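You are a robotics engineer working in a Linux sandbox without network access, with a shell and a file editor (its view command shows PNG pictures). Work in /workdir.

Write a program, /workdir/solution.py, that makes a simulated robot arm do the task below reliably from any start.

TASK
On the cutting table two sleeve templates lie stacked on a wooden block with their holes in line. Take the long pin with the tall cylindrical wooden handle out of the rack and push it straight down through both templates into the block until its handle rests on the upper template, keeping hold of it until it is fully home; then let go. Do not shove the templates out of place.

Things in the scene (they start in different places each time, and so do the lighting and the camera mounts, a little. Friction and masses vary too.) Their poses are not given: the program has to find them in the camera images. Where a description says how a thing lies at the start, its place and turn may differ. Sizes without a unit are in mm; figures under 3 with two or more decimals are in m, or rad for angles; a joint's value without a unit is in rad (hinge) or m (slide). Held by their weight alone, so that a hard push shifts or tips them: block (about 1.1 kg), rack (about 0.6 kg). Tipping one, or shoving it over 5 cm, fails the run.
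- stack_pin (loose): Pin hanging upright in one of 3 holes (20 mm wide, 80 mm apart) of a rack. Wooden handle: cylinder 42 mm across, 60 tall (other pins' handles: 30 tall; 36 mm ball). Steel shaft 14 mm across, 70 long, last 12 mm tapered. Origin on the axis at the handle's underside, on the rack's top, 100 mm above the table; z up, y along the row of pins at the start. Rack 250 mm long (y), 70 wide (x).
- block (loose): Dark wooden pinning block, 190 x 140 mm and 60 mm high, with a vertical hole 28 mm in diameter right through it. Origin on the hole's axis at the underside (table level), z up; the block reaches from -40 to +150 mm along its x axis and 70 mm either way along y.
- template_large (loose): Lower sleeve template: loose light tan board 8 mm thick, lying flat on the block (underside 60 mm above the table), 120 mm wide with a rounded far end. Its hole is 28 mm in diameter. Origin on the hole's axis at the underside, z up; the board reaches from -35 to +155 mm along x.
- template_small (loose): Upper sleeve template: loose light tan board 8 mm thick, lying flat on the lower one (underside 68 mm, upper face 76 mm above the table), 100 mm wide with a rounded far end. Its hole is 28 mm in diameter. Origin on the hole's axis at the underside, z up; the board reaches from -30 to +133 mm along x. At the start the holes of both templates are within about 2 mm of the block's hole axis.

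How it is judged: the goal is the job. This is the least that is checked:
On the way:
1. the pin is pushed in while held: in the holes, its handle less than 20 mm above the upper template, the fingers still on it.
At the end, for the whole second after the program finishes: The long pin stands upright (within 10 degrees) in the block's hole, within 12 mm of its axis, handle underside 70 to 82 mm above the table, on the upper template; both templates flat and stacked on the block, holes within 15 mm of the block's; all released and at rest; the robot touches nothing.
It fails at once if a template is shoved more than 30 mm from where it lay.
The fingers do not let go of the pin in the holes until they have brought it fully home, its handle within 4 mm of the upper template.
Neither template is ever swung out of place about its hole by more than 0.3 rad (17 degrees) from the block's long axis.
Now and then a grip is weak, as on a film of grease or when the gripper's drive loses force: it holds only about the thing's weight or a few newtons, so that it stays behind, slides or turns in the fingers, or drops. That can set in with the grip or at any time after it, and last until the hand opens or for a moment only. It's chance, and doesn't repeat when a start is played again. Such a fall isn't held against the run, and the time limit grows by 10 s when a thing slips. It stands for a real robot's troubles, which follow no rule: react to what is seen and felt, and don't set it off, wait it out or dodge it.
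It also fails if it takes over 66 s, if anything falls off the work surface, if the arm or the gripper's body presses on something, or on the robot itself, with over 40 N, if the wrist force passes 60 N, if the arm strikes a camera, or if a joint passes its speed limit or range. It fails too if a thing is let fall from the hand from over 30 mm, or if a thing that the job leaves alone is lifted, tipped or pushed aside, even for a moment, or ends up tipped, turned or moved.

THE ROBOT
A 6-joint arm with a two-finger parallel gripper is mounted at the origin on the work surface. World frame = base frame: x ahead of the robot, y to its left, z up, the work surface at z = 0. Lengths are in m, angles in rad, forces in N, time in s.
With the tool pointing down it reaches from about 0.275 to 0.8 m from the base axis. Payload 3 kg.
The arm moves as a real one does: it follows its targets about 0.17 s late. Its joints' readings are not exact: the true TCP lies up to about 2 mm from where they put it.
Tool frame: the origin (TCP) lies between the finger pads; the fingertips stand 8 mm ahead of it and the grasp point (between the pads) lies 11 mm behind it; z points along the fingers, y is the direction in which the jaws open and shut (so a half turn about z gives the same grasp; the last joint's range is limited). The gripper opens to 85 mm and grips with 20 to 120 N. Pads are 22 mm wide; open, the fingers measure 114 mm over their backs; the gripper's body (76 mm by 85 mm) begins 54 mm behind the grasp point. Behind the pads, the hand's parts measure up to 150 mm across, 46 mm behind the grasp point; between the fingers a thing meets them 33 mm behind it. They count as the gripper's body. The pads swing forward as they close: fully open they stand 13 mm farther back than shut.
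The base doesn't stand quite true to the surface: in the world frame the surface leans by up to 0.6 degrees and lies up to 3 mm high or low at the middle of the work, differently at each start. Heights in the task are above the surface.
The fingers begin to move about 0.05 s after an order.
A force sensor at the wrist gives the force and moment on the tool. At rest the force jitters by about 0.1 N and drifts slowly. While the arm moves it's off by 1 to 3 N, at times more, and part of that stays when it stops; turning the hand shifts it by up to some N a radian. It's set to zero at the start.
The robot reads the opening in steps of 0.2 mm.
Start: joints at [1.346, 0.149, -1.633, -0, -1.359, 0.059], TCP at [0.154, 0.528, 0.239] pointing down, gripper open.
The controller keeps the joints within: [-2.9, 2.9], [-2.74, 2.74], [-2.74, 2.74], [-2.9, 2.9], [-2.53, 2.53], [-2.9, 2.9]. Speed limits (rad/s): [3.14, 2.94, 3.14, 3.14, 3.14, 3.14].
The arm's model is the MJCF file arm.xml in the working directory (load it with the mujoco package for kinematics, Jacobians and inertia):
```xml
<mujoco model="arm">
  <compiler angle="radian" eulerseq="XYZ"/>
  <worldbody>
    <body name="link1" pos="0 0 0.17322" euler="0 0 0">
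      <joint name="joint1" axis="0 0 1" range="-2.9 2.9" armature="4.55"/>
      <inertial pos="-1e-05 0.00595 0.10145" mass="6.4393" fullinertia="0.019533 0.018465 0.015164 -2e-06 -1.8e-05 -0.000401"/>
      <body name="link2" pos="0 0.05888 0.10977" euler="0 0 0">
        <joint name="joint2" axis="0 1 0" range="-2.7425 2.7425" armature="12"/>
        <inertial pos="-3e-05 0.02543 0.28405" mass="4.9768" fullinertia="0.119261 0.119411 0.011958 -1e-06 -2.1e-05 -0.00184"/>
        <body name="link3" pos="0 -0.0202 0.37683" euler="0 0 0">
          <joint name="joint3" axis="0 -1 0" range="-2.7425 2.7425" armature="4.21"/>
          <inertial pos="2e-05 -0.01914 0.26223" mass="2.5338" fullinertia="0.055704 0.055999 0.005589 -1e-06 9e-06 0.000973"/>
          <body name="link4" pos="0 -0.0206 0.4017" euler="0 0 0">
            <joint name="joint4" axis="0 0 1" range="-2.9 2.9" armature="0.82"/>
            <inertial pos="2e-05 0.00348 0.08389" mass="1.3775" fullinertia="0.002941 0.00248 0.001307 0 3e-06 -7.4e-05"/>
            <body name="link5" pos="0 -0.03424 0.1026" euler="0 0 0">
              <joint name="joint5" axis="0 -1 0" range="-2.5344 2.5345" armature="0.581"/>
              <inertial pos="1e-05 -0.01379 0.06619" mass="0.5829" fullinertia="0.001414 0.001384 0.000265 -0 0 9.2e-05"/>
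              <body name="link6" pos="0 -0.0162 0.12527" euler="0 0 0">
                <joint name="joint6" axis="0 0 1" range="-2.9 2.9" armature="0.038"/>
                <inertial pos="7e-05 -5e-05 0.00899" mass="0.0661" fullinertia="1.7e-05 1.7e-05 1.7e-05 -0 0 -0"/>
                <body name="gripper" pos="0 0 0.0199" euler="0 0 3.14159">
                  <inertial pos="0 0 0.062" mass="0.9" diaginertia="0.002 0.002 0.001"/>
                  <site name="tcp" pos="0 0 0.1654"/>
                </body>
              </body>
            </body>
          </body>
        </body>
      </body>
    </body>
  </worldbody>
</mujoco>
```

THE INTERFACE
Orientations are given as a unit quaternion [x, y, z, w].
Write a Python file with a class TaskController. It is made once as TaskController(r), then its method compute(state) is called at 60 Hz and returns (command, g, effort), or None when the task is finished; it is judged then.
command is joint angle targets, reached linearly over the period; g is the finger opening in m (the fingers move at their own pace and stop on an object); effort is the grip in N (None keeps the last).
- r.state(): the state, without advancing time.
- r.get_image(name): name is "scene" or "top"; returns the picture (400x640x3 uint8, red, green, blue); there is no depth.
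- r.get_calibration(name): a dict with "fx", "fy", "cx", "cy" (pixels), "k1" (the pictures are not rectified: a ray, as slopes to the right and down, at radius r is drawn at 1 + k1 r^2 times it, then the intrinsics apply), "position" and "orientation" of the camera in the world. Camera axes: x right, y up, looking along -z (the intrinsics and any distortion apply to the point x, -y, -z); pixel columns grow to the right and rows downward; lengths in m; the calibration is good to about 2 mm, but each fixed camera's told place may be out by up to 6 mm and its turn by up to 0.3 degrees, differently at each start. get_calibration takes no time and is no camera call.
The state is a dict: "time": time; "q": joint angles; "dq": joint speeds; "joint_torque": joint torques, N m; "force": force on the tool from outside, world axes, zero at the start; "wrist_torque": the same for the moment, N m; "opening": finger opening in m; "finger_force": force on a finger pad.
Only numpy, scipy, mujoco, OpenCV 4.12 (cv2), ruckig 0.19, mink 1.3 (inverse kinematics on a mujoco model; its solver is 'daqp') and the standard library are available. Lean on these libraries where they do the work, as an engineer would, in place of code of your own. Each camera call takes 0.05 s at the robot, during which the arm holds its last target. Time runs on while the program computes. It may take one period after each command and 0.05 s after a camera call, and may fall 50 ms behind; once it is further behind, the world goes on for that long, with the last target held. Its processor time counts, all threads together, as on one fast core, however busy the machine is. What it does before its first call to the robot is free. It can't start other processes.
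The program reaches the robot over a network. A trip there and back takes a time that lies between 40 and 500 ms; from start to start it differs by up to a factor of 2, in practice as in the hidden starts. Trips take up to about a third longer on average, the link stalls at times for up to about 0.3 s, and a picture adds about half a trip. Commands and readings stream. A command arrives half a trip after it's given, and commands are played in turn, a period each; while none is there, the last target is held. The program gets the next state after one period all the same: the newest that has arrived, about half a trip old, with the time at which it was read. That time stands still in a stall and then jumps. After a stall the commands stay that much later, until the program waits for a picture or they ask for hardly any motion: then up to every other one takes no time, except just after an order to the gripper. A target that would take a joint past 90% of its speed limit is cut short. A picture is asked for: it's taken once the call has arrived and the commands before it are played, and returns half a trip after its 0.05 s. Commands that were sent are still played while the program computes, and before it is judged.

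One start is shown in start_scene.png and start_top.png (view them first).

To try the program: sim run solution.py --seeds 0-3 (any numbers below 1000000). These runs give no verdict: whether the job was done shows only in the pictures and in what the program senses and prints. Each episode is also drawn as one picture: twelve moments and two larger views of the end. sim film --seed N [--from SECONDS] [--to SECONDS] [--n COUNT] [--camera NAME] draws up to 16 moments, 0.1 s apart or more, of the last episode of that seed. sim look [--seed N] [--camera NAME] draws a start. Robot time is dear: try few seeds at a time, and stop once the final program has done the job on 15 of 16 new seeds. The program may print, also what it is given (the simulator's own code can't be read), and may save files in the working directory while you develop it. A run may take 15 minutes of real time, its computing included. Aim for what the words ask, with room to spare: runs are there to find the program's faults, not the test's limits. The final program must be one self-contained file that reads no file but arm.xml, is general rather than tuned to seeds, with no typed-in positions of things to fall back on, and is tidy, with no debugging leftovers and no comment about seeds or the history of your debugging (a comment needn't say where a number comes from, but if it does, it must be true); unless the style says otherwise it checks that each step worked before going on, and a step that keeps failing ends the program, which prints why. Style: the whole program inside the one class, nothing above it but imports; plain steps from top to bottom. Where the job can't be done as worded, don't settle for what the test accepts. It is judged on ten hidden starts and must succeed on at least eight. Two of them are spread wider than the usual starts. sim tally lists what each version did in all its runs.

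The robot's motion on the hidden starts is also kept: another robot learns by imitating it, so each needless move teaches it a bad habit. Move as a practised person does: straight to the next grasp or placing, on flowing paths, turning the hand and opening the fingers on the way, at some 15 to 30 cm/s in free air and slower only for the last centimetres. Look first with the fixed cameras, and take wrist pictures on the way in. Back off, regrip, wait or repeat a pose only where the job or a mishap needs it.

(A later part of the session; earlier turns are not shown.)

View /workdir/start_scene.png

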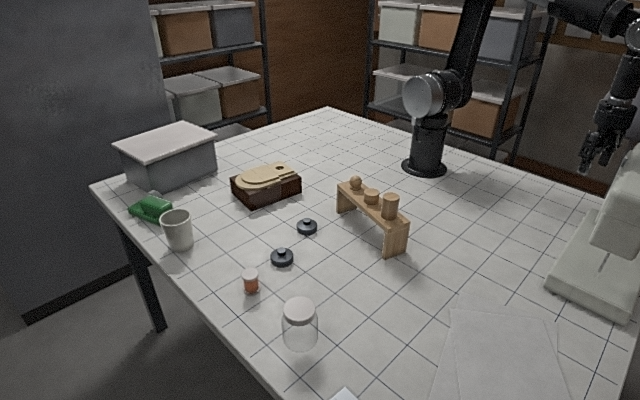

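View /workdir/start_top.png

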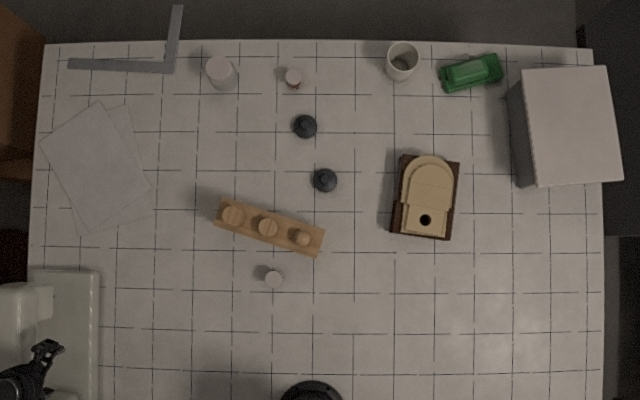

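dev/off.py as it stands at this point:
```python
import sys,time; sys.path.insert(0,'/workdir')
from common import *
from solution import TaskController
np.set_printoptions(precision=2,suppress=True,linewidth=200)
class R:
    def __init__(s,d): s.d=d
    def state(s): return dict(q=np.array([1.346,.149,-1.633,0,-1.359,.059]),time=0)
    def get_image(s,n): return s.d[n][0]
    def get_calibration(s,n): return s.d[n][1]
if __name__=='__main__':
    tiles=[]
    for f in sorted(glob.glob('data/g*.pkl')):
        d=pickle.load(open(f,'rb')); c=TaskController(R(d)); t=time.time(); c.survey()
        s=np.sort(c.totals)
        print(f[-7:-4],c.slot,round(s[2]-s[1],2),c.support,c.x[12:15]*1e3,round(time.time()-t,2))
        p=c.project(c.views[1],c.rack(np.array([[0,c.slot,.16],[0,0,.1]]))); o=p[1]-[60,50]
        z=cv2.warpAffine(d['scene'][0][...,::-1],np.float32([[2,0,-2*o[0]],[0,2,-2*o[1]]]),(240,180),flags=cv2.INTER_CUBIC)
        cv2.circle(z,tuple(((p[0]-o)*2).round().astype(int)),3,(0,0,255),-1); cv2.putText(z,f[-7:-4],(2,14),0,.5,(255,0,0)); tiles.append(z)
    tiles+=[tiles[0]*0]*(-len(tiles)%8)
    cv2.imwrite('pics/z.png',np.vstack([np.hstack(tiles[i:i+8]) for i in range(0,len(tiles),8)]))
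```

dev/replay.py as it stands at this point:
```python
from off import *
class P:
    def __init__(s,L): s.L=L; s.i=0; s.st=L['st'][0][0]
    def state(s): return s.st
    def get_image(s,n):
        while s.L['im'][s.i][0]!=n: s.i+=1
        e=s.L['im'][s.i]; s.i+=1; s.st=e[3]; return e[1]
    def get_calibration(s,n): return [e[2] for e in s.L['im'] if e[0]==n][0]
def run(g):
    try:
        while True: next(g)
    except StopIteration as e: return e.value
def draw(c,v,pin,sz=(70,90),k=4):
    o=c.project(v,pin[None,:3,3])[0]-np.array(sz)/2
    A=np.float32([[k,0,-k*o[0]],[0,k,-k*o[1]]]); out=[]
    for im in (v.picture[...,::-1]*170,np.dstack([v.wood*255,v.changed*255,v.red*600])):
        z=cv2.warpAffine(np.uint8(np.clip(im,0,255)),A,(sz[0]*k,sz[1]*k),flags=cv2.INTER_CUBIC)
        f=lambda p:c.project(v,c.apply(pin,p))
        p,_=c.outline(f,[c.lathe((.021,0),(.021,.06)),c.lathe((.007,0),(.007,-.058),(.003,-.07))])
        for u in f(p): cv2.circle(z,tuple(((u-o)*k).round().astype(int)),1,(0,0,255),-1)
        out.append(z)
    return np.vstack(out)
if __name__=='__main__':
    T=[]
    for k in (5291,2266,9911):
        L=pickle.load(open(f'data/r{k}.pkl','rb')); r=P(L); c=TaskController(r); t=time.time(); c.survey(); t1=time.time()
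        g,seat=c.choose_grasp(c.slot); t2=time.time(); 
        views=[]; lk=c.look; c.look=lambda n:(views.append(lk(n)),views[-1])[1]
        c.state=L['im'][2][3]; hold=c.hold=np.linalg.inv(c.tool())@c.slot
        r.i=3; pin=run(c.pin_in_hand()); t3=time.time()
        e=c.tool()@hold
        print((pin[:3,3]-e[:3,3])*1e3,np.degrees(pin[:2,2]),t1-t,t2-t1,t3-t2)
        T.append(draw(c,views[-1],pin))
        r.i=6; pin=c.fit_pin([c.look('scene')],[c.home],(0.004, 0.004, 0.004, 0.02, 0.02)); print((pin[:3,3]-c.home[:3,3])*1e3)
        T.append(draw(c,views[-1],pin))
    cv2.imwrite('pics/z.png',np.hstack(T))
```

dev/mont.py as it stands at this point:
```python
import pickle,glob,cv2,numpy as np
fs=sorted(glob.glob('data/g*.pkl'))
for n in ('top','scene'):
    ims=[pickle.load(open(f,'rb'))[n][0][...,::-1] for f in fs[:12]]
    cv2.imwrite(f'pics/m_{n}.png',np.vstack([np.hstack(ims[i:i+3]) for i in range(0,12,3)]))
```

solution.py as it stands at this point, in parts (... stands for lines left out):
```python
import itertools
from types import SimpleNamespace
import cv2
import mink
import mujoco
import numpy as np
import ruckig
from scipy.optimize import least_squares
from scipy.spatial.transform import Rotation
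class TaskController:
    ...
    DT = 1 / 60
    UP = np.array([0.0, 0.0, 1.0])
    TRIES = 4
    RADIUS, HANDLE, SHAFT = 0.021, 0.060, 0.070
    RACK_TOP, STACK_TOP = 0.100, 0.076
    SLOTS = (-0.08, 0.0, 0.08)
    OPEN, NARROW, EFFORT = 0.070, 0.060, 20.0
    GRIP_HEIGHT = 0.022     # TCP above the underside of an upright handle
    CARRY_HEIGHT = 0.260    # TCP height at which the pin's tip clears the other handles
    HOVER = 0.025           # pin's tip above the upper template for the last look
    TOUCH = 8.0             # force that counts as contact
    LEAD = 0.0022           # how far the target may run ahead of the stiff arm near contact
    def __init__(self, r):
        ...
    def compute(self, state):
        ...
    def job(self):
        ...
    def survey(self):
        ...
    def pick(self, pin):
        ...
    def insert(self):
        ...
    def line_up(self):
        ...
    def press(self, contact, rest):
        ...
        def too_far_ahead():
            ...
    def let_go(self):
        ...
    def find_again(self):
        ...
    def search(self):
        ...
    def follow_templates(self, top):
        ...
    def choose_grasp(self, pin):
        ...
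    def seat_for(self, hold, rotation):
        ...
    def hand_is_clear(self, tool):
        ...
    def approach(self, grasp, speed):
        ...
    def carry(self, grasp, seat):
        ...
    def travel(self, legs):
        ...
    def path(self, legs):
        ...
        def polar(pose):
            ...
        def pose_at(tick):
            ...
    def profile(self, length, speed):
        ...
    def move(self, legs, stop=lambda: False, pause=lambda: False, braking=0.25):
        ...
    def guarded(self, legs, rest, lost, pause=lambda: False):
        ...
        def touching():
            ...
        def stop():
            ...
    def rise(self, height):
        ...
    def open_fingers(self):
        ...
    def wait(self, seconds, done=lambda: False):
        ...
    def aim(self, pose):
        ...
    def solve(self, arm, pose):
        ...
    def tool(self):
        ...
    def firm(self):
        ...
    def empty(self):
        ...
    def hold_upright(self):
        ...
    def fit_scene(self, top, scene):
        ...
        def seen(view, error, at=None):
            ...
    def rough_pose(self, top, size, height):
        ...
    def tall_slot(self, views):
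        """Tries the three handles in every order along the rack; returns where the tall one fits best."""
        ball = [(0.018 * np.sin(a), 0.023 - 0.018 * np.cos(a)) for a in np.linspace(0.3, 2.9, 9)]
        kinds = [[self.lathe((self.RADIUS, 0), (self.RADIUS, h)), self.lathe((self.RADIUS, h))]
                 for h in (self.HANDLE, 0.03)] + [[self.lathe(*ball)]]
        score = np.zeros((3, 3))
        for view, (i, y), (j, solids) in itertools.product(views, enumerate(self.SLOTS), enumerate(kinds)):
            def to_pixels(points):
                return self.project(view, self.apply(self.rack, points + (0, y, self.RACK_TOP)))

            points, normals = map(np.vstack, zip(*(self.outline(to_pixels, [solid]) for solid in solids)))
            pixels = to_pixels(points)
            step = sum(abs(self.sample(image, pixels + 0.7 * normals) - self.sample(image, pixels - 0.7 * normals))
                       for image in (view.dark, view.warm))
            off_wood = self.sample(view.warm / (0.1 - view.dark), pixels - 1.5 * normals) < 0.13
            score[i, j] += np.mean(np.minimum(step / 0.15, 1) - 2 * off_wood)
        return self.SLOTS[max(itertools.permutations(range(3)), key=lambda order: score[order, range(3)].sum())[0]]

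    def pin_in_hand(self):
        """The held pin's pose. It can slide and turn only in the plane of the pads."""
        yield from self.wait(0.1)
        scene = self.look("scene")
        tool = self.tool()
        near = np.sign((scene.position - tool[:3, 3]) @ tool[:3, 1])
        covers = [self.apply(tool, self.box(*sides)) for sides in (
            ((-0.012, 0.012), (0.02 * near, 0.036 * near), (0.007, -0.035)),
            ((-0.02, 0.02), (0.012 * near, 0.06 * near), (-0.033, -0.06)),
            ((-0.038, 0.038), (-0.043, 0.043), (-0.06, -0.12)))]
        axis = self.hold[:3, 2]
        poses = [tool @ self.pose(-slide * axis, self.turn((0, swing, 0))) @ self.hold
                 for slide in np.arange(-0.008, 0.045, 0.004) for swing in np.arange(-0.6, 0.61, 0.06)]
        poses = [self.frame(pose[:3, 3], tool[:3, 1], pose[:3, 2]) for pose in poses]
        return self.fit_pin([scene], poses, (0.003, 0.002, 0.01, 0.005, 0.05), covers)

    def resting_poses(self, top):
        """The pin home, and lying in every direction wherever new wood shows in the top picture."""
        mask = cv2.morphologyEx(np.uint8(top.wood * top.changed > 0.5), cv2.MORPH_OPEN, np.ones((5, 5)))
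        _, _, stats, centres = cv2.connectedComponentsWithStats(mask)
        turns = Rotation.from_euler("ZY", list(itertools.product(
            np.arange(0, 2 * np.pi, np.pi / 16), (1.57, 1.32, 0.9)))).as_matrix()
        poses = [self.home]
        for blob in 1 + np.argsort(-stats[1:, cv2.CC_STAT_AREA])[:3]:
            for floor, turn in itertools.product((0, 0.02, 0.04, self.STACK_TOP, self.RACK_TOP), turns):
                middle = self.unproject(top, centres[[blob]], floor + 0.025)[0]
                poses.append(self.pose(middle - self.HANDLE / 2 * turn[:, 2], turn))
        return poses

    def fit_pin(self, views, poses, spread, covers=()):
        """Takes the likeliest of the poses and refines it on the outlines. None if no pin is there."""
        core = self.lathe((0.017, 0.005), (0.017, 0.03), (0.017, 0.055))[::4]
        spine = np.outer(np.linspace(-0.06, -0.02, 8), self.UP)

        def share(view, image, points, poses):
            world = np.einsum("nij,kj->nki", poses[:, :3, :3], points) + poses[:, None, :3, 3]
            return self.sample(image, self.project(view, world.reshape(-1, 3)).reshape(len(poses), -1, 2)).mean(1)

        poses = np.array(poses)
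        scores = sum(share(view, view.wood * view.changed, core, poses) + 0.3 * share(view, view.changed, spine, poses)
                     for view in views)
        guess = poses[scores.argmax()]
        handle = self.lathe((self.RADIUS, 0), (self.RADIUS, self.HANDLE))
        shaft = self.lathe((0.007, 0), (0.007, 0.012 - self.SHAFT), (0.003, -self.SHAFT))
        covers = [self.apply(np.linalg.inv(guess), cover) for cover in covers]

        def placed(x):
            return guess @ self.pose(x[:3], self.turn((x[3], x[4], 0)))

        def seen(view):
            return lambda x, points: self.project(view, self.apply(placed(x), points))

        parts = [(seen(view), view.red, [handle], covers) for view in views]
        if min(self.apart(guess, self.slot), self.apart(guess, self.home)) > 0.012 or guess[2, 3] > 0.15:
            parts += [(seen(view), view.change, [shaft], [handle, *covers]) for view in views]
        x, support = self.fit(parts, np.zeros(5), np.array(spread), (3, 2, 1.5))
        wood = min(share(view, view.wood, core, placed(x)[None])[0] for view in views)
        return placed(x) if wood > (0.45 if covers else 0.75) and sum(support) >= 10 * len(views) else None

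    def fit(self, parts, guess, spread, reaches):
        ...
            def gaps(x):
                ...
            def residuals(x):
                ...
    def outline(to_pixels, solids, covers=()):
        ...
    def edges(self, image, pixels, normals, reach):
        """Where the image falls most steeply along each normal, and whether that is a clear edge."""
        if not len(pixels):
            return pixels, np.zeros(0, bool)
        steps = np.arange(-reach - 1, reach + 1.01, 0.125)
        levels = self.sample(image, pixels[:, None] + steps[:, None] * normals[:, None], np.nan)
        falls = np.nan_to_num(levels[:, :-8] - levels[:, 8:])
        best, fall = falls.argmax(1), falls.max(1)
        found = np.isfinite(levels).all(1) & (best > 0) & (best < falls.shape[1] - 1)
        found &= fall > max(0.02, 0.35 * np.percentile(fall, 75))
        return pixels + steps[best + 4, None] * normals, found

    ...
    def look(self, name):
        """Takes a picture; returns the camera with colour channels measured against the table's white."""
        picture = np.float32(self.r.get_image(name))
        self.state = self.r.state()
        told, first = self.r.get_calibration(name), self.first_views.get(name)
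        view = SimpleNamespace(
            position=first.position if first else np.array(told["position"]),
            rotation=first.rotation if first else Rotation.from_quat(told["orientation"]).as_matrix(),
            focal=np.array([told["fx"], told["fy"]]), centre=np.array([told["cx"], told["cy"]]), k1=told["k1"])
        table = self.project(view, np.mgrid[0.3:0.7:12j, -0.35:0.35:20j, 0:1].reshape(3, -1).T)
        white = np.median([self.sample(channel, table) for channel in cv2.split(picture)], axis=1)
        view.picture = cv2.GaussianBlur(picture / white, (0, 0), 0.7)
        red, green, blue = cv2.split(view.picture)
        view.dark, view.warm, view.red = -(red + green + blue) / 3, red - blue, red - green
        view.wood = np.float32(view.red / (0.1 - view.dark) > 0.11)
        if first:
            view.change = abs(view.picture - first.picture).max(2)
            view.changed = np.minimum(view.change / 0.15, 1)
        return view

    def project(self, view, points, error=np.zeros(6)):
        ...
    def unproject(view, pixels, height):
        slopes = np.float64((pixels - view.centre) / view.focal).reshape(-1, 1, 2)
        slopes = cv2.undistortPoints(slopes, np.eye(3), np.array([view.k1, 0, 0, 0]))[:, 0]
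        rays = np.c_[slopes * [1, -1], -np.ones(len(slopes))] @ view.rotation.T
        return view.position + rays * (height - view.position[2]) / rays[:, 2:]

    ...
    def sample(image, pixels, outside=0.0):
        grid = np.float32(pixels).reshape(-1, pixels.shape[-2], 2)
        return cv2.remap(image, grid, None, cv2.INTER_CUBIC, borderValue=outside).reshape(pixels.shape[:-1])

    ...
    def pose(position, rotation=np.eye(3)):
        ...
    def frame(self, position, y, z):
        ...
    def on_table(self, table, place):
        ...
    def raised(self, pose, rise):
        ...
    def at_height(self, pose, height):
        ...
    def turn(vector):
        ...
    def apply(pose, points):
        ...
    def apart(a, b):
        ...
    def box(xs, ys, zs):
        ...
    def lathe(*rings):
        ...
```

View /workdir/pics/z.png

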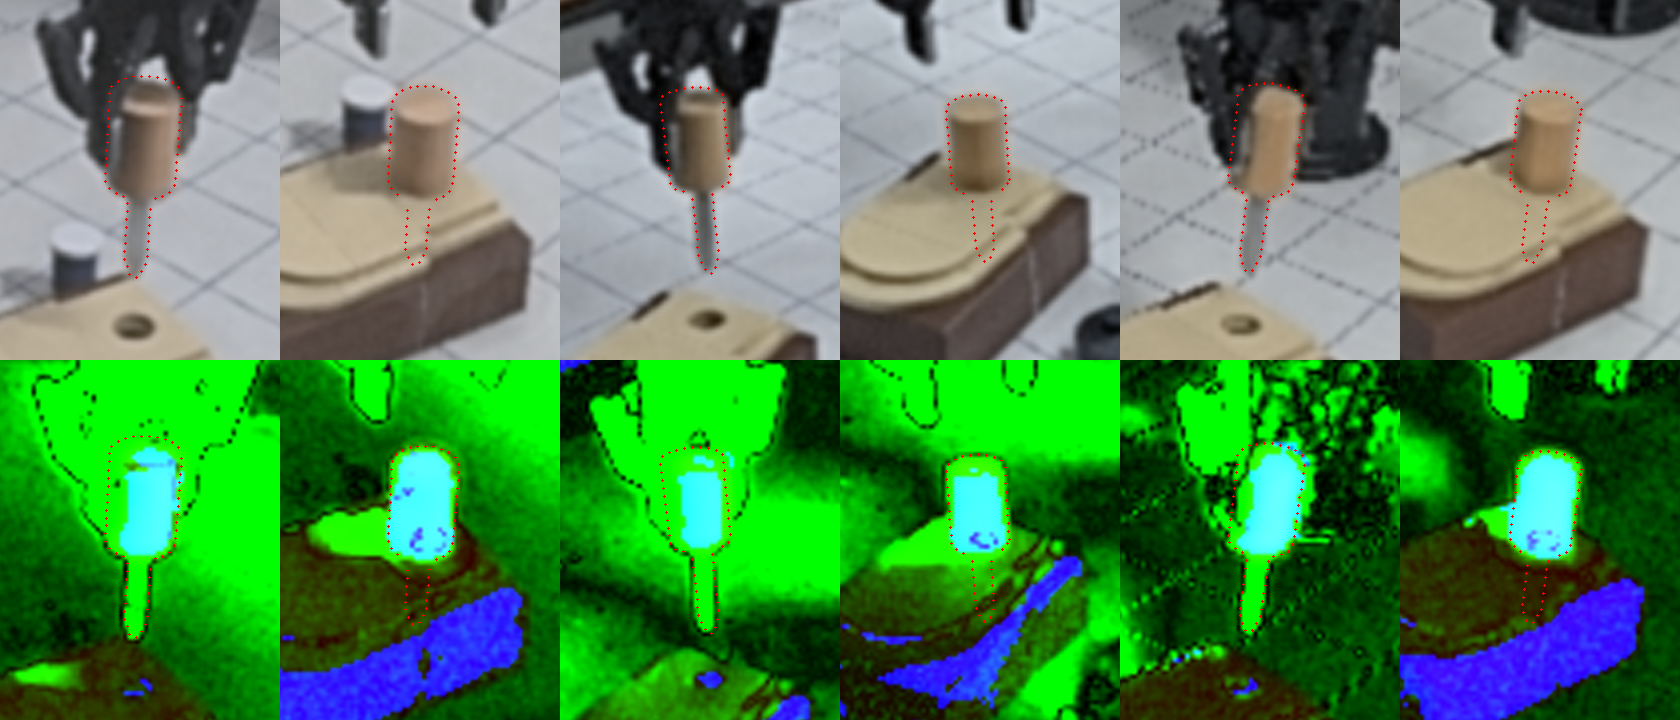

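```bash
cd /workdir; python - <<'E'
s=open('solution.py').read()
def rep(a,b):
    global s
    assert s.count(a)==1,a
    s=s.replace(a,b)
rep('''        falls = np.nan_to_num(levels[:, :-8] - levels[:, 8:])
        best, fall = falls.argmax(1), falls.max(1)
        found = np.isfinite(levels).all(1) & (best > 0) & (best < falls.shape[1] - 1)
''','''        falls = levels[:, :-8] - levels[:, 8:]
        if image.ndim == 3:
            falls = np.linalg.norm(falls, axis=2)
        in_picture, falls = np.isfinite(falls).all(1), np.nan_to_num(falls)
        best, fall = falls.argmax(1), falls.max(1)
        found = in_picture & (best > 0) & (best < falls.shape[1] - 1)
''')
rep('''"""Where the image falls most steeply along each normal, and whether that is a clear edge."""''',
'''"""Where along each normal a channel falls, or a colour changes, most steeply, and if that is clear."""''')
rep('''        return cv2.remap(image, grid, None, cv2.INTER_CUBIC, borderValue=outside).reshape(pixels.shape[:-1])''',
'''        values = cv2.remap(image, grid, None, cv2.INTER_CUBIC, borderValue=(outside,) * 3)
        return values.reshape(pixels.shape[:-1] + image.shape[2:])''')
rep("view.red, [handle]","view.colour, [handle]")
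rep("view.change, [shaft]","view.colour, [shaft]")
rep('''        white = np.median([self.sample(channel, table) for channel in cv2.split(picture)], axis=1)
        view.picture = cv2.GaussianBlur(picture / white, (0, 0), 0.7)
        red, green, blue = cv2.split(view.picture)
        view.dark, view.warm, view.red = -(red + green + blue) / 3, red - blue, red - green
        view.wood = np.float32(view.red / (0.1 - view.dark) > 0.11)
        if first:
            view.change = abs(view.picture - first.picture).max(2)
            view.changed = np.minimum(view.change / 0.15, 1)
''','''        white = np.median(self.sample(picture, table), axis=0)
        red, green, blue = cv2.split(cv2.GaussianBlur(picture / white, (0, 0), 0.7))
        view.dark, view.warm = -(red + green + blue) / 3, red - blue
        view.colour = cv2.merge([view.dark, view.warm, 2 * (red - green)])
        view.ruddy = (red - green) / (0.1 - view.dark)
        if first:
            # A handle is told from a template by the tints that the rack and the templates had at first.
            patch = np.mgrid[-0.02:0.02:5j, -0.03:0.03:5j, 0:1].reshape(3, -1).T
            tints = [np.median(self.sample(first.ruddy, self.project(view, self.apply(thing, patch + centre))))
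                     for thing, centre in ((self.rack, (0, 0, self.RACK_TOP)), (self.block, (0.06, 0, self.STACK_TOP)))]
            view.wood = np.float32(view.ruddy > np.mean(tints))
            view.new_wood = view.wood * np.minimum(abs(view.colour - first.colour).max(2) / 0.15, 1)
            change = view.dark - first.dark
            view.new_streak = np.minimum(abs(change - cv2.GaussianBlur(change, (0, 0), 5)) / 0.1, 1)
''')
rep("top.wood * top.changed > 0.5","top.new_wood > 0.5")
rep('''        scores = sum(share(view, view.wood * view.changed, core, poses) + 0.3 * share(view, view.changed, spine, poses)
                     for view in views)
''','''        scores = sum(share(view, view.new_wood, core, poses) + 0.5 * share(view, view.new_streak, spine, poses)
                     for view in views)
        scores[0] += 0.12
''')
rep('''        """Takes the likeliest of the poses and refines it on the outlines. None if no pin is there."""''',
'''        """Refines the likeliest of the poses, the first being favoured. None if no pin is there."""''')
rep('''                 for slide in np.arange(-0.008, 0.045, 0.004) for swing in np.arange(-0.6, 0.61, 0.06)]''',
'''                 for slide, swing in [(0, 0), *np.mgrid[-0.04:0.045:0.004, -0.6:0.61:0.05].reshape(2, -1).T]]''')
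open('solution.py','w').write(s)
E
sed -i 's/(v.picture\[...,::-1\]\*170,np.dstack(\[v.wood\*255,v.changed\*255,v.red\*600\]))/(np.dstack([-v.dark-v.warm*2\/3+v.colour[...,2]\/6,-v.dark+v.warm\/3-v.colour[...,2]\/3,-v.dark+v.warm\/3+v.colour[...,2]\/6])*170,np.dstack([v.new_wood*255,v.new_streak*255,v.ruddy*600]))/' dev/replay.py; python dev/replay.py
```

View /workdir/pics/z.png

```text
[ -4.05 -12.36   3.97] [ 9.86 29.27] 0.2524220943450928 0.03531908988952637 0.11773395538330078
Traceback (most recent call last):
  File "/workdir/dev/replay.py", line 34, in <module>
    r.i=6; pin=c.fit_pin([c.look('scene')],[c.home],(0.004, 0.004, 0.004, 0.02, 0.02)); print((pin[:3,3]-c.home[:3,3])*1e3)
                                                                                               ~~~^^^^^^
TypeError: 'NoneType' object is not subscriptable
```

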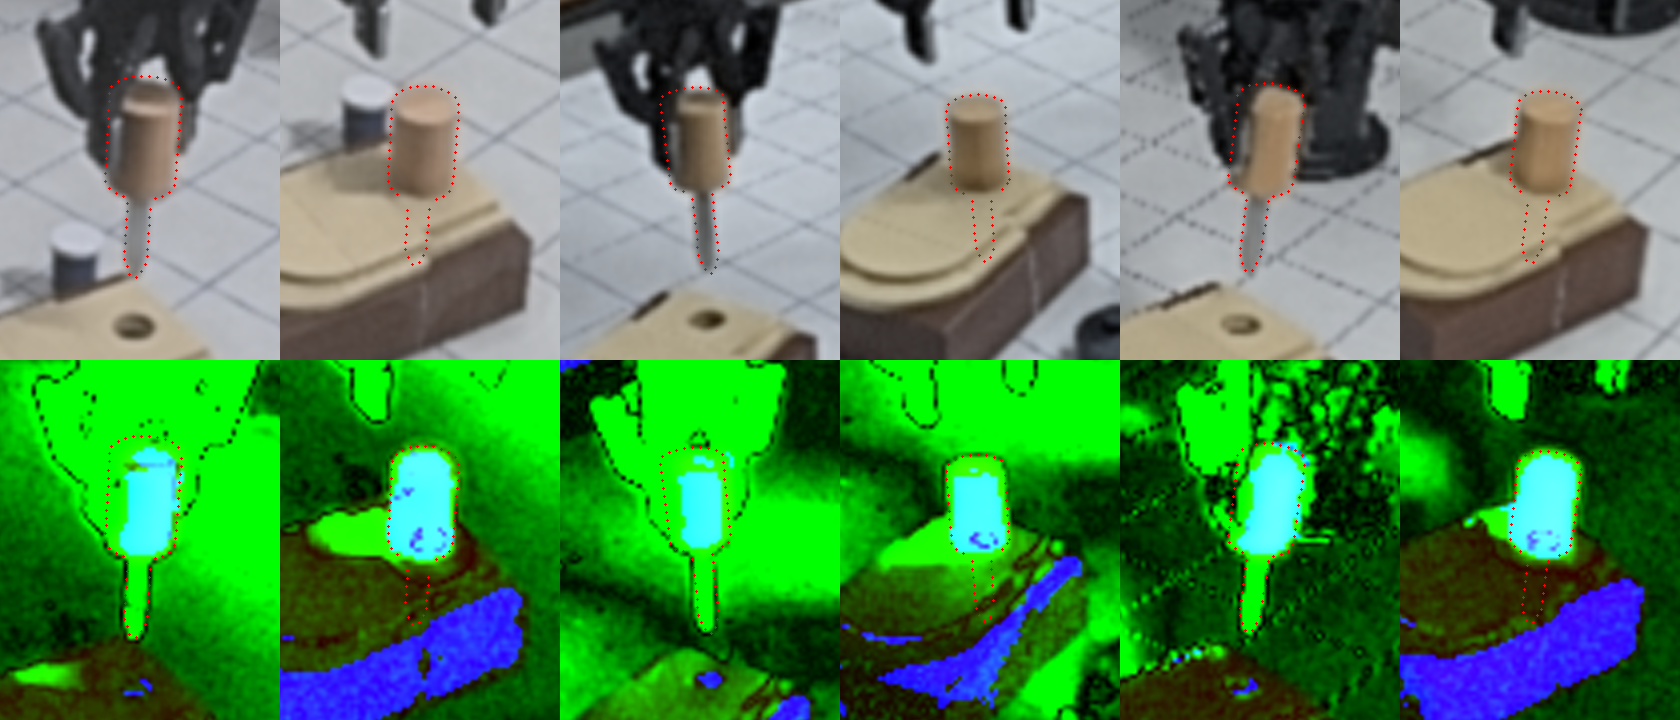

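```bash
cd /workdir; cat > dev/tint.py <<'E'
from off import *
for f in sorted(glob.glob('data/g*.pkl')):
    c=TaskController(R(pickle.load(open(f,'rb')))); c.survey(); o=[]
    patch = np.mgrid[-0.02:0.02:5j, -0.03:0.03:5j, 0:1].reshape(3, -1).T
    core = c.lathe((0.015, 0.005), (0.015, 0.03), (0.015, 0.055))
    for v in c.first_views.values():
        S=lambda T,p,im=v.ruddy:c.sample(im,c.project(v,c.apply(T,p)))
        o+=[np.median(S(c.rack,patch+[0,0,.1])),*np.percentile(S(c.block,patch+[.06,0,.076]),[50,95]),*np.percentile(S(c.slot,core),[10,50]),np.median(S(c.slot,core,v.warm/(.1-v.dark))),9]
    print((np.array(o)*100).round())
E
python dev/tint.py
```

```text
[ 18.   9.   9.  14.  15.  34. 900.  17.   7.   8.  11.  17.  36. 900.]
[ 20.   8.   8.  16.  17.  32. 900.  19.   8.   8.  11.  19.  33. 900.]
[ 14.   9.  10.  13.  15.  32. 900.  15.   8.   9.  12.  13.  29. 900.]
[ 19.   8.   8.  17.  18.  41. 900.  21.   8.   8.  12.  19.  41. 900.]
[ 14.   8.   8.  13.  14.  29. 900.  15.   7.   7.  13.  15.  34. 900.]
[ 11.   3.   3.   9.  10.  29. 900.  12.   5.   5.  10.  15.  28. 900.]
[ 13.   7.   8.  12.  12.  28. 900.  14.   5.   5.   9.  14.  30. 900.]
[ 16.   8.   8.  13.  14.  28. 900.  15.   5.   6.   8.  16.  29. 900.]
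[ 19.   8.   8.  14.  17.  34. 900.  16.   5.   6.  12.  17.  36. 900.]
[ 18.   8.   8.  15.  17.  31. 900.  16.   5.   5.  13.  18.  30. 900.]
[ 16.   7.   7.  13.  15.  31. 900.  14.   6.   7.  10.  15.  31. 900.]
[ 17.   8.   8.  15.  16.  34. 900.  21.   6.   6.  12.  20.  37. 900.]
[ 18.  10.  10.  17.  18.  34. 900.  21.   8.   9.  15.  22.  41. 900.]
[ 15.   9.   9.  13.  14.  31. 900.  17.   7.   8.  12.  17.  37. 900.]
[ 15.   8.   8.  13.  14.  33. 900.  13.   7.   7.  11.  13.  25. 900.]
[ 13.   7.   7.  11.  12.  28. 900.  16.   7.   7.   9.  17.  38. 900.]
[ 15.   8.   9.  13.  15.  32. 900.  18.   8.   8.  10.  16.  35. 900.]
[ 17.   9.  10.  15.  16.  35. 900.  18.   7.   7.  13.  20.  42. 900.]
[ 11.   5.   6.   9.  10.  25. 900.   8.   5.   5.   7.  10.  23. 900.]
[ 16.   4.   5.  12.  15.  32. 900.  17.   5.   5.  12.  21.  43. 900.]
[ 11.   7.   7.   9.  11.  26. 900.  11.   6.   7.   8.  11.  25. 900.]
[ 16.   9.   9.  13.  14.  30. 900.  16.   8.   8.  10.  18.  38. 900.]
[ 12.   7.   7.   9.  10.  27. 900.  13.   7.   7.  10.  15.  34. 900.]
[ 16.   8.   8.  15.  16.  30. 900.  19.   9.   9.  16.  19.  36. 900.]
```

```bash
cd /workdir; cat > dev/ed.py <<'E'
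class Ed:
    def __enter__(s): s.s=open('/workdir/solution.py').read(); return s
    def __call__(s,a,b):
        assert s.s.count(a)==1,(s.s.count(a),a)
        s.s=s.s.replace(a,b)
    def between(s,a,b,new):
        i=s.s.index(a); j=s.s.index(b,i); s.s=s.s[:i]+new+s.s[j:]
    def __exit__(s,t,*a):
        if t is None: open('/workdir/solution.py','w').write(s.s)
E
python - <<'E'
import sys; sys.path.insert(0,'dev')
from ed import Ed
with Ed() as e:
    e.between("        if first:\n            # A handle","        return view",'''        view.wood = np.float32(view.warm / (0.1 - view.dark) > 0.13)
        if first:
            change = view.dark - first.dark
            view.new_wood = view.wood * np.clip(np.maximum(abs(view.ruddy - first.ruddy) / 0.05, -change / 0.3), 0, 1)
            view.new_streak = np.minimum(abs(change - cv2.GaussianBlur(change, (0, 0), 5)) / 0.1, 1)
''')
    e("self.sample(view.warm / (0.1 - view.dark), pixels - 1.5 * normals) < 0.13","self.sample(view.wood, pixels - 1.5 * normals) < 0.5")
    e('''        axis = self.hold[:3, 2]
''','''        for cover in covers:
            cv2.fillConvexPoly(scene.new_wood, cv2.convexHull(np.int32(self.project(scene, cover).round())), 0.6)
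        axis = self.hold[:3, 2]
''')
    e('''        wood = min(share(view, view.wood, core, placed(x)[None])[0] for view in views)
        return placed(x) if wood > (0.45 if covers else 0.75) and sum(support) >= 10 * len(views) else None
''','''        wood = np.mean([share(view, view.wood if in_rack else view.new_wood, core, placed(x)[None]) for view in views])
        self.dbg = wood, support, scores.argmax(), scores.max() - scores[0]
        return placed(x) if wood > (0.85 if in_rack else 0.5) and sum(support) >= 12 * len(views) else None
''')
    e('''        if min(self.apart(guess, self.slot), self.apart(guess, self.home)) > 0.012 or guess[2, 3] > 0.15:
''','''        in_rack, in_block = (np.linalg.norm((guess - place)[:3, 3]) < 0.015 for place in (self.slot, self.home))
        if not (in_rack or in_block):
''')
E
sed -i 's/t3-t2)/t3-t2,c.dbg)/; s/c.home\[:3,3\])\*1e3)/c.home[:3,3])*1e3,c.dbg)/' dev/replay.py; python dev/replay.py
```

View /workdir/pics/z.png

```text
[ 0.01 -0.38  0.76] [-0.1  -0.44] 0.19560909271240234 0.0321352481842041 0.07067465782165527 (np.float32(0.8119767), [np.int64(17), np.int64(19)], np.int64(0), np.float32(0.0))
[ 0.44 -1.1  -0.34] (np.float32(1.0041517), [np.int64(33)], np.int64(0), np.float32(0.0))
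[-0.51  0.76  3.16] [ 0.07 -0.54] 0.23511862754821777 0.025309324264526367 0.07107400894165039 (np.float32(0.85758805), [np.int64(17), np.int64(20)], np.int64(0), np.float32(0.0))
[-0.18 -0.65 -0.31] (np.float32(1.0118413), [np.int64(35)], np.int64(0), np.float32(0.0))
[-0.11  0.29  2.94] [ 0.02 -0.32] 0.15948057174682617 0.028493165969848633 0.06783008575439453 (np.float32(0.79972386), [np.int64(20), np.int64(20)], np.int64(0), np.float32(0.0))
[-0.82 -0.04 -0.12] (np.float32(1.003232), [np.int64(36)], np.int64(0), np.float32(0.0))
```

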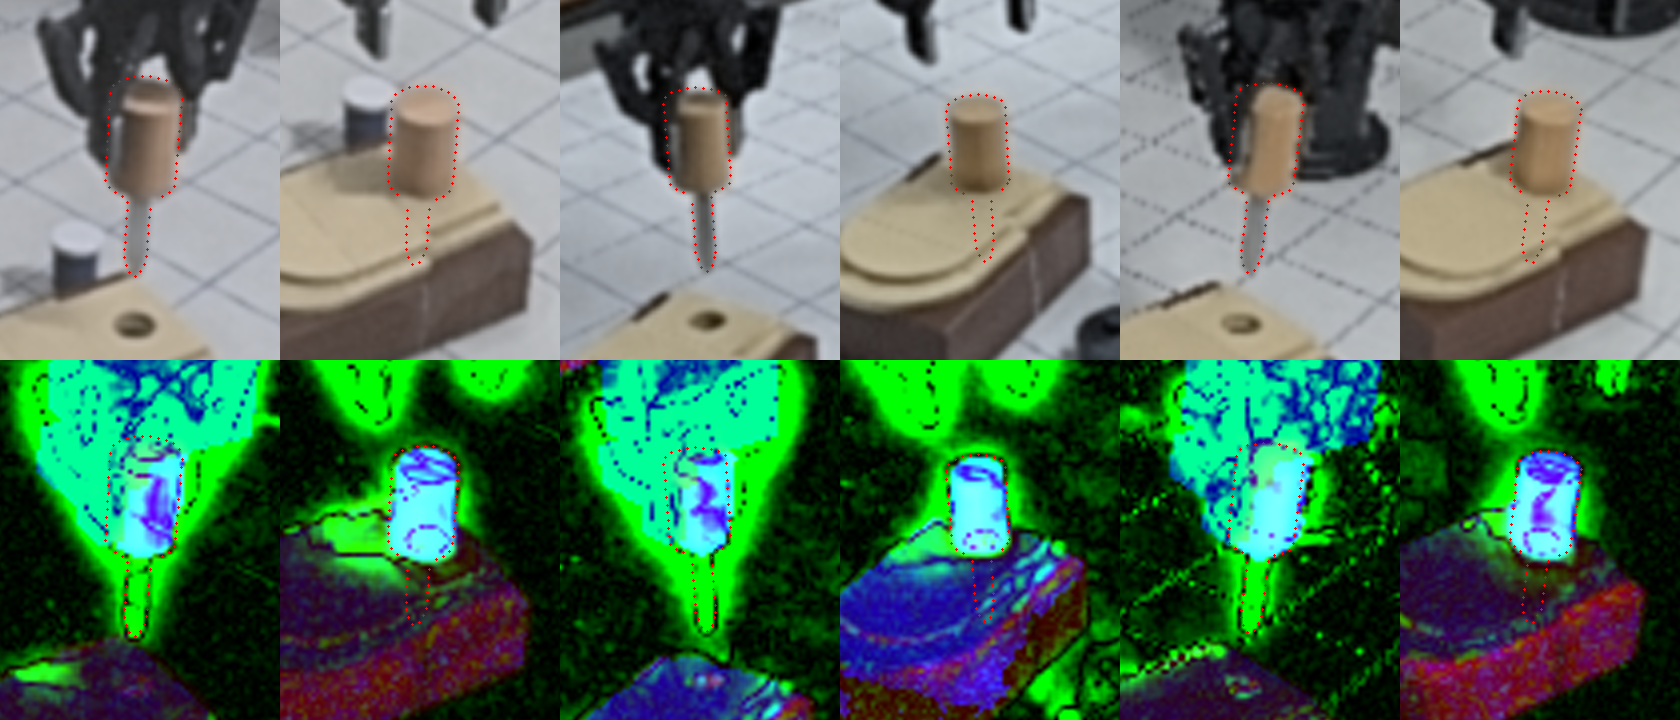

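```bash
cd /workdir; python - <<'E'
import sys; sys.path.insert(0,'dev')
from ed import Ed
with Ed() as e:
    e.between("            view.new_wood =","        return view",'''            retinted, brighter = (abs(view.ruddy - first.ruddy) - 0.02) / 0.04, -change / 0.3
            view.new_wood = view.wood * np.clip(np.maximum(retinted, brighter), 0, 1)
            light, dark = (cv2.morphologyEx(sign * change, cv2.MORPH_TOPHAT, np.ones((9, 9))) for sign in (-1, 1))
            view.new_streak = np.minimum(np.where(change > 0, dark, light) / 0.15, 1)
''')
E
cat > dev/bias.py <<'E'
from replay import *
for k in (5291,2266,9911):
    L=pickle.load(open(f'data/r{k}.pkl','rb')); r=P(L); c=TaskController(r); c.survey()
    c.state=L['im'][2][3]; hold=c.hold=np.linalg.inv(c.tool())@c.slot; print('hold',hold[:3,3]*1e3)
    F=c.fit
    for i in (2,3,5):
      for sel in ((0,1),(0,),(1,)):
        if i!=3 and sel!=(0,): continue
        c.fit=lambda parts,*a:F([parts[j] for j in sel],*a)
        r.i=i; pin=run(c.pin_in_hand())
        if pin is not None: print(i,sel,(np.linalg.inv(c.tool())@pin)[:3,3]*1e3,pin[2,3]*1e3,c.home[2,3]*1e3,c.slot[2,3]*1e3,abs(c.state['dq']).max().round(3),c.tool()[2,3]*1e3)
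    print(L['im'][4][3]['time']-L['im'][3][3]['time']); c.state=L['im'][4][3]; print(c.tool()[2,3]*1e3)
E
python dev/bias.py
```

```text
hold [-0.08 -0.04 22.16]
3 (0, 1) [-0.44  0.09 21.4 ] 188.24034903491818 76.49721026401892 97.80198970552044 0.015 209.6381524764606
3 (0,) [-0.43  0.08 20.97] 188.66563144214305 76.49721026401892 97.80198970552044 0.015 209.6381524764606
3 (1,) [-0.31  0.04 21.54] 188.0940920746968 76.49721026401892 97.80198970552044 0.015 209.6381524764606
0.28330000000000055
208.88051289463087
hold [-0.23 -0.52 22.97]
3 (0, 1) [ 0.47 -1.11 19.82] 185.78429307177356 72.60343882721617 96.88857135554555 0.007 205.60198850300765
3 (0,) [ 0.05 -0.84 19.43] 186.16625237684897 72.60343882721617 96.88857135554555 0.007 205.60198850300765
3 (1,) [ 0.55 -1.18 20.91] 184.6921403560516 72.60343882721617 96.88857135554555 0.007 205.60198850300765
0.34999999999999964
205.0983061284955
hold [-0.06 -0.39 22.73]
3 (0, 1) [ 0.17 -0.6  19.79] 189.15435725447892 76.21874394854987 97.93559241176365 0.008 208.94171471996495
3 (0,) [-0.02 -0.52 19.68] 189.25947540242305 76.21874394854987 97.93559241176365 0.008 208.94171471996495
3 (1,) [ 0.08 -0.52 21.13] 187.8136998576087 76.21874394854987 97.93559241176365 0.008 208.94171471996495
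0.40830000000000055
208.25890634345316
```

```bash
cd /workdir; sed -i 's/sum(support) >= 12 \* len(views)/sum(support) >= 6 * len(views)/; s/(0.85 if in_rack else 0.5)/(0.85 if in_rack else 0.2)/' solution.py; sed -i 's/c.tool()\[2,3\]\*1e3)$/c.tool()[2,3]*1e3,c.dbg); T.append(draw(c,V[-1],pin,(44,64),7)[:448]) if pin is not None and sel!=(1,) and (i!=3 or len(sel)==2) else 0/; s/^for k in/T=[]\nfor k in/; s/    F=c.fit/    F=c.fit; V=[]; lk=c.look; c.look=lambda n:(V.append(lk(n)),V[-1])[1]/' dev/bias.py; sed -i '$d' dev/bias.py; echo "cv2.imwrite('pics/z.png',np.hstack(T))" >> dev/bias.py; python dev/bias.py
```

View /workdir/pics/z.png

```text
hold [-0.08 -0.04 22.16]
3 (0, 1) [-0.44  0.09 21.4 ] 188.24034903491818 76.49721026401892 97.80198970552044 0.015 209.6381524764606 (np.float32(0.8119767), [np.int64(17), np.int64(19)], np.int64(0), np.float32(0.0))
3 (0,) [-0.43  0.08 20.97] 188.66563144214305 76.49721026401892 97.80198970552044 0.015 209.6381524764606 (np.float32(0.8117144), [np.int64(16)], np.int64(0), np.float32(0.0))
3 (1,) [-0.31  0.04 21.54] 188.0940920746968 76.49721026401892 97.80198970552044 0.015 209.6381524764606 (np.float32(0.81374913), [np.int64(18)], np.int64(0), np.float32(0.0))
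hold [-0.23 -0.52 22.97]
3 (0, 1) [ 0.47 -1.11 19.82] 185.78429307177356 72.60343882721617 96.88857135554555 0.007 205.60198850300765 (np.float32(0.85758805), [np.int64(17), np.int64(20)], np.int64(0), np.float32(0.0))
3 (0,) [ 0.05 -0.84 19.43] 186.16625237684897 72.60343882721617 96.88857135554555 0.007 205.60198850300765 (np.float32(0.84792584), [np.int64(17)], np.int64(0), np.float32(0.0))
3 (1,) [ 0.55 -1.18 20.91] 184.6921403560516 72.60343882721617 96.88857135554555 0.007 205.60198850300765 (np.float32(0.86702085), [np.int64(20)], np.int64(0), np.float32(0.0))
hold [-0.06 -0.39 22.73]
3 (0, 1) [ 0.17 -0.6  19.79] 189.15435725447892 76.21874394854987 97.93559241176365 0.008 208.94171471996495 (np.float32(0.79972386), [np.int64(20), np.int64(20)], np.int64(0), np.float32(0.0))
3 (0,) [-0.02 -0.52 19.68] 189.25947540242305 76.21874394854987 97.93559241176365 0.008 208.94171471996495 (np.float32(0.79915446), [np.int64(20)], np.int64(0), np.float32(0.0))
3 (1,) [ 0.08 -0.52 21.13] 187.8136998576087 76.21874394854987 97.93559241176365 0.008 208.94171471996495 (np.float32(0.8105397), [np.int64(20)], np.int64(0), np.float32(0.0))
```

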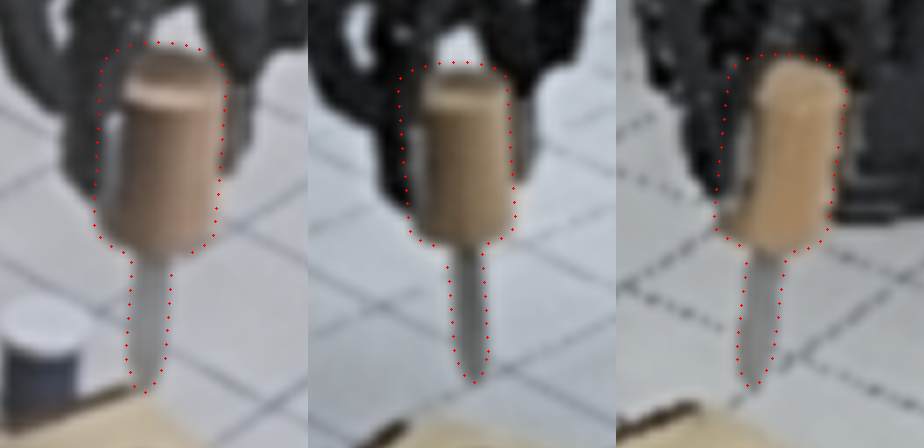

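```bash
cd /workdir; cat > dev/bias.py <<'E'
from replay import *
T=[]
for k in (5291,2266,9911):
    L=pickle.load(open(f'data/r{k}.pkl','rb')); r=P(L); c=TaskController(r); c.survey()
    c.state=L['im'][2][3]; hold=c.hold=np.linalg.inv(c.tool())@c.slot; print('hold',hold[:3,3]*1e3)
    V=[]; lk=c.look; c.look=lambda n:(V.append(lk(n)),V[-1])[1]
    for i in (3,5):
        r.i=i; pin=run(c.pin_in_hand())
        print(i,c.dbg)
        if pin is not None: print('   ',(np.linalg.inv(c.tool())@pin)[:3,3]*1e3,(pin[2,3]-c.home[2,3])*1e3)
        T.append(draw(c,V[-1],pin if pin is not None else c.home,(44,64),7))
cv2.imwrite('pics/z.png',np.hstack(T))
E
python dev/bias.py
```

View /workdir/pics/z.png

```text
hold [-0.08 -0.04 22.16]
3 (np.float32(0.8119767), [np.int64(17), np.int64(19)], np.int64(0), np.float32(0.0))
    [-0.44  0.09 21.4 ] 111.74313877089926
5 (np.float32(0.7414352), [np.int64(0), np.int64(2)], np.int64(129), np.float32(0.17312992))
hold [-0.23 -0.52 22.97]
3 (np.float32(0.85758805), [np.int64(17), np.int64(20)], np.int64(0), np.float32(0.0))
    [ 0.47 -1.11 19.82] 113.18085424455738
5 (np.float32(0.79433024), [np.int64(2), np.int64(4)], np.int64(128), np.float32(0.26001382))
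    [-10.74  -0.77   1.44] 20.85513821833568
hold [-0.06 -0.39 22.73]
3 (np.float32(0.79972386), [np.int64(20), np.int64(20)], np.int64(0), np.float32(0.0))
    [ 0.17 -0.6  19.79] 112.93561330592907
5 (np.float32(0.7176925), [np.int64(1), np.int64(2)], np.int64(127), np.float32(0.23443091))
```

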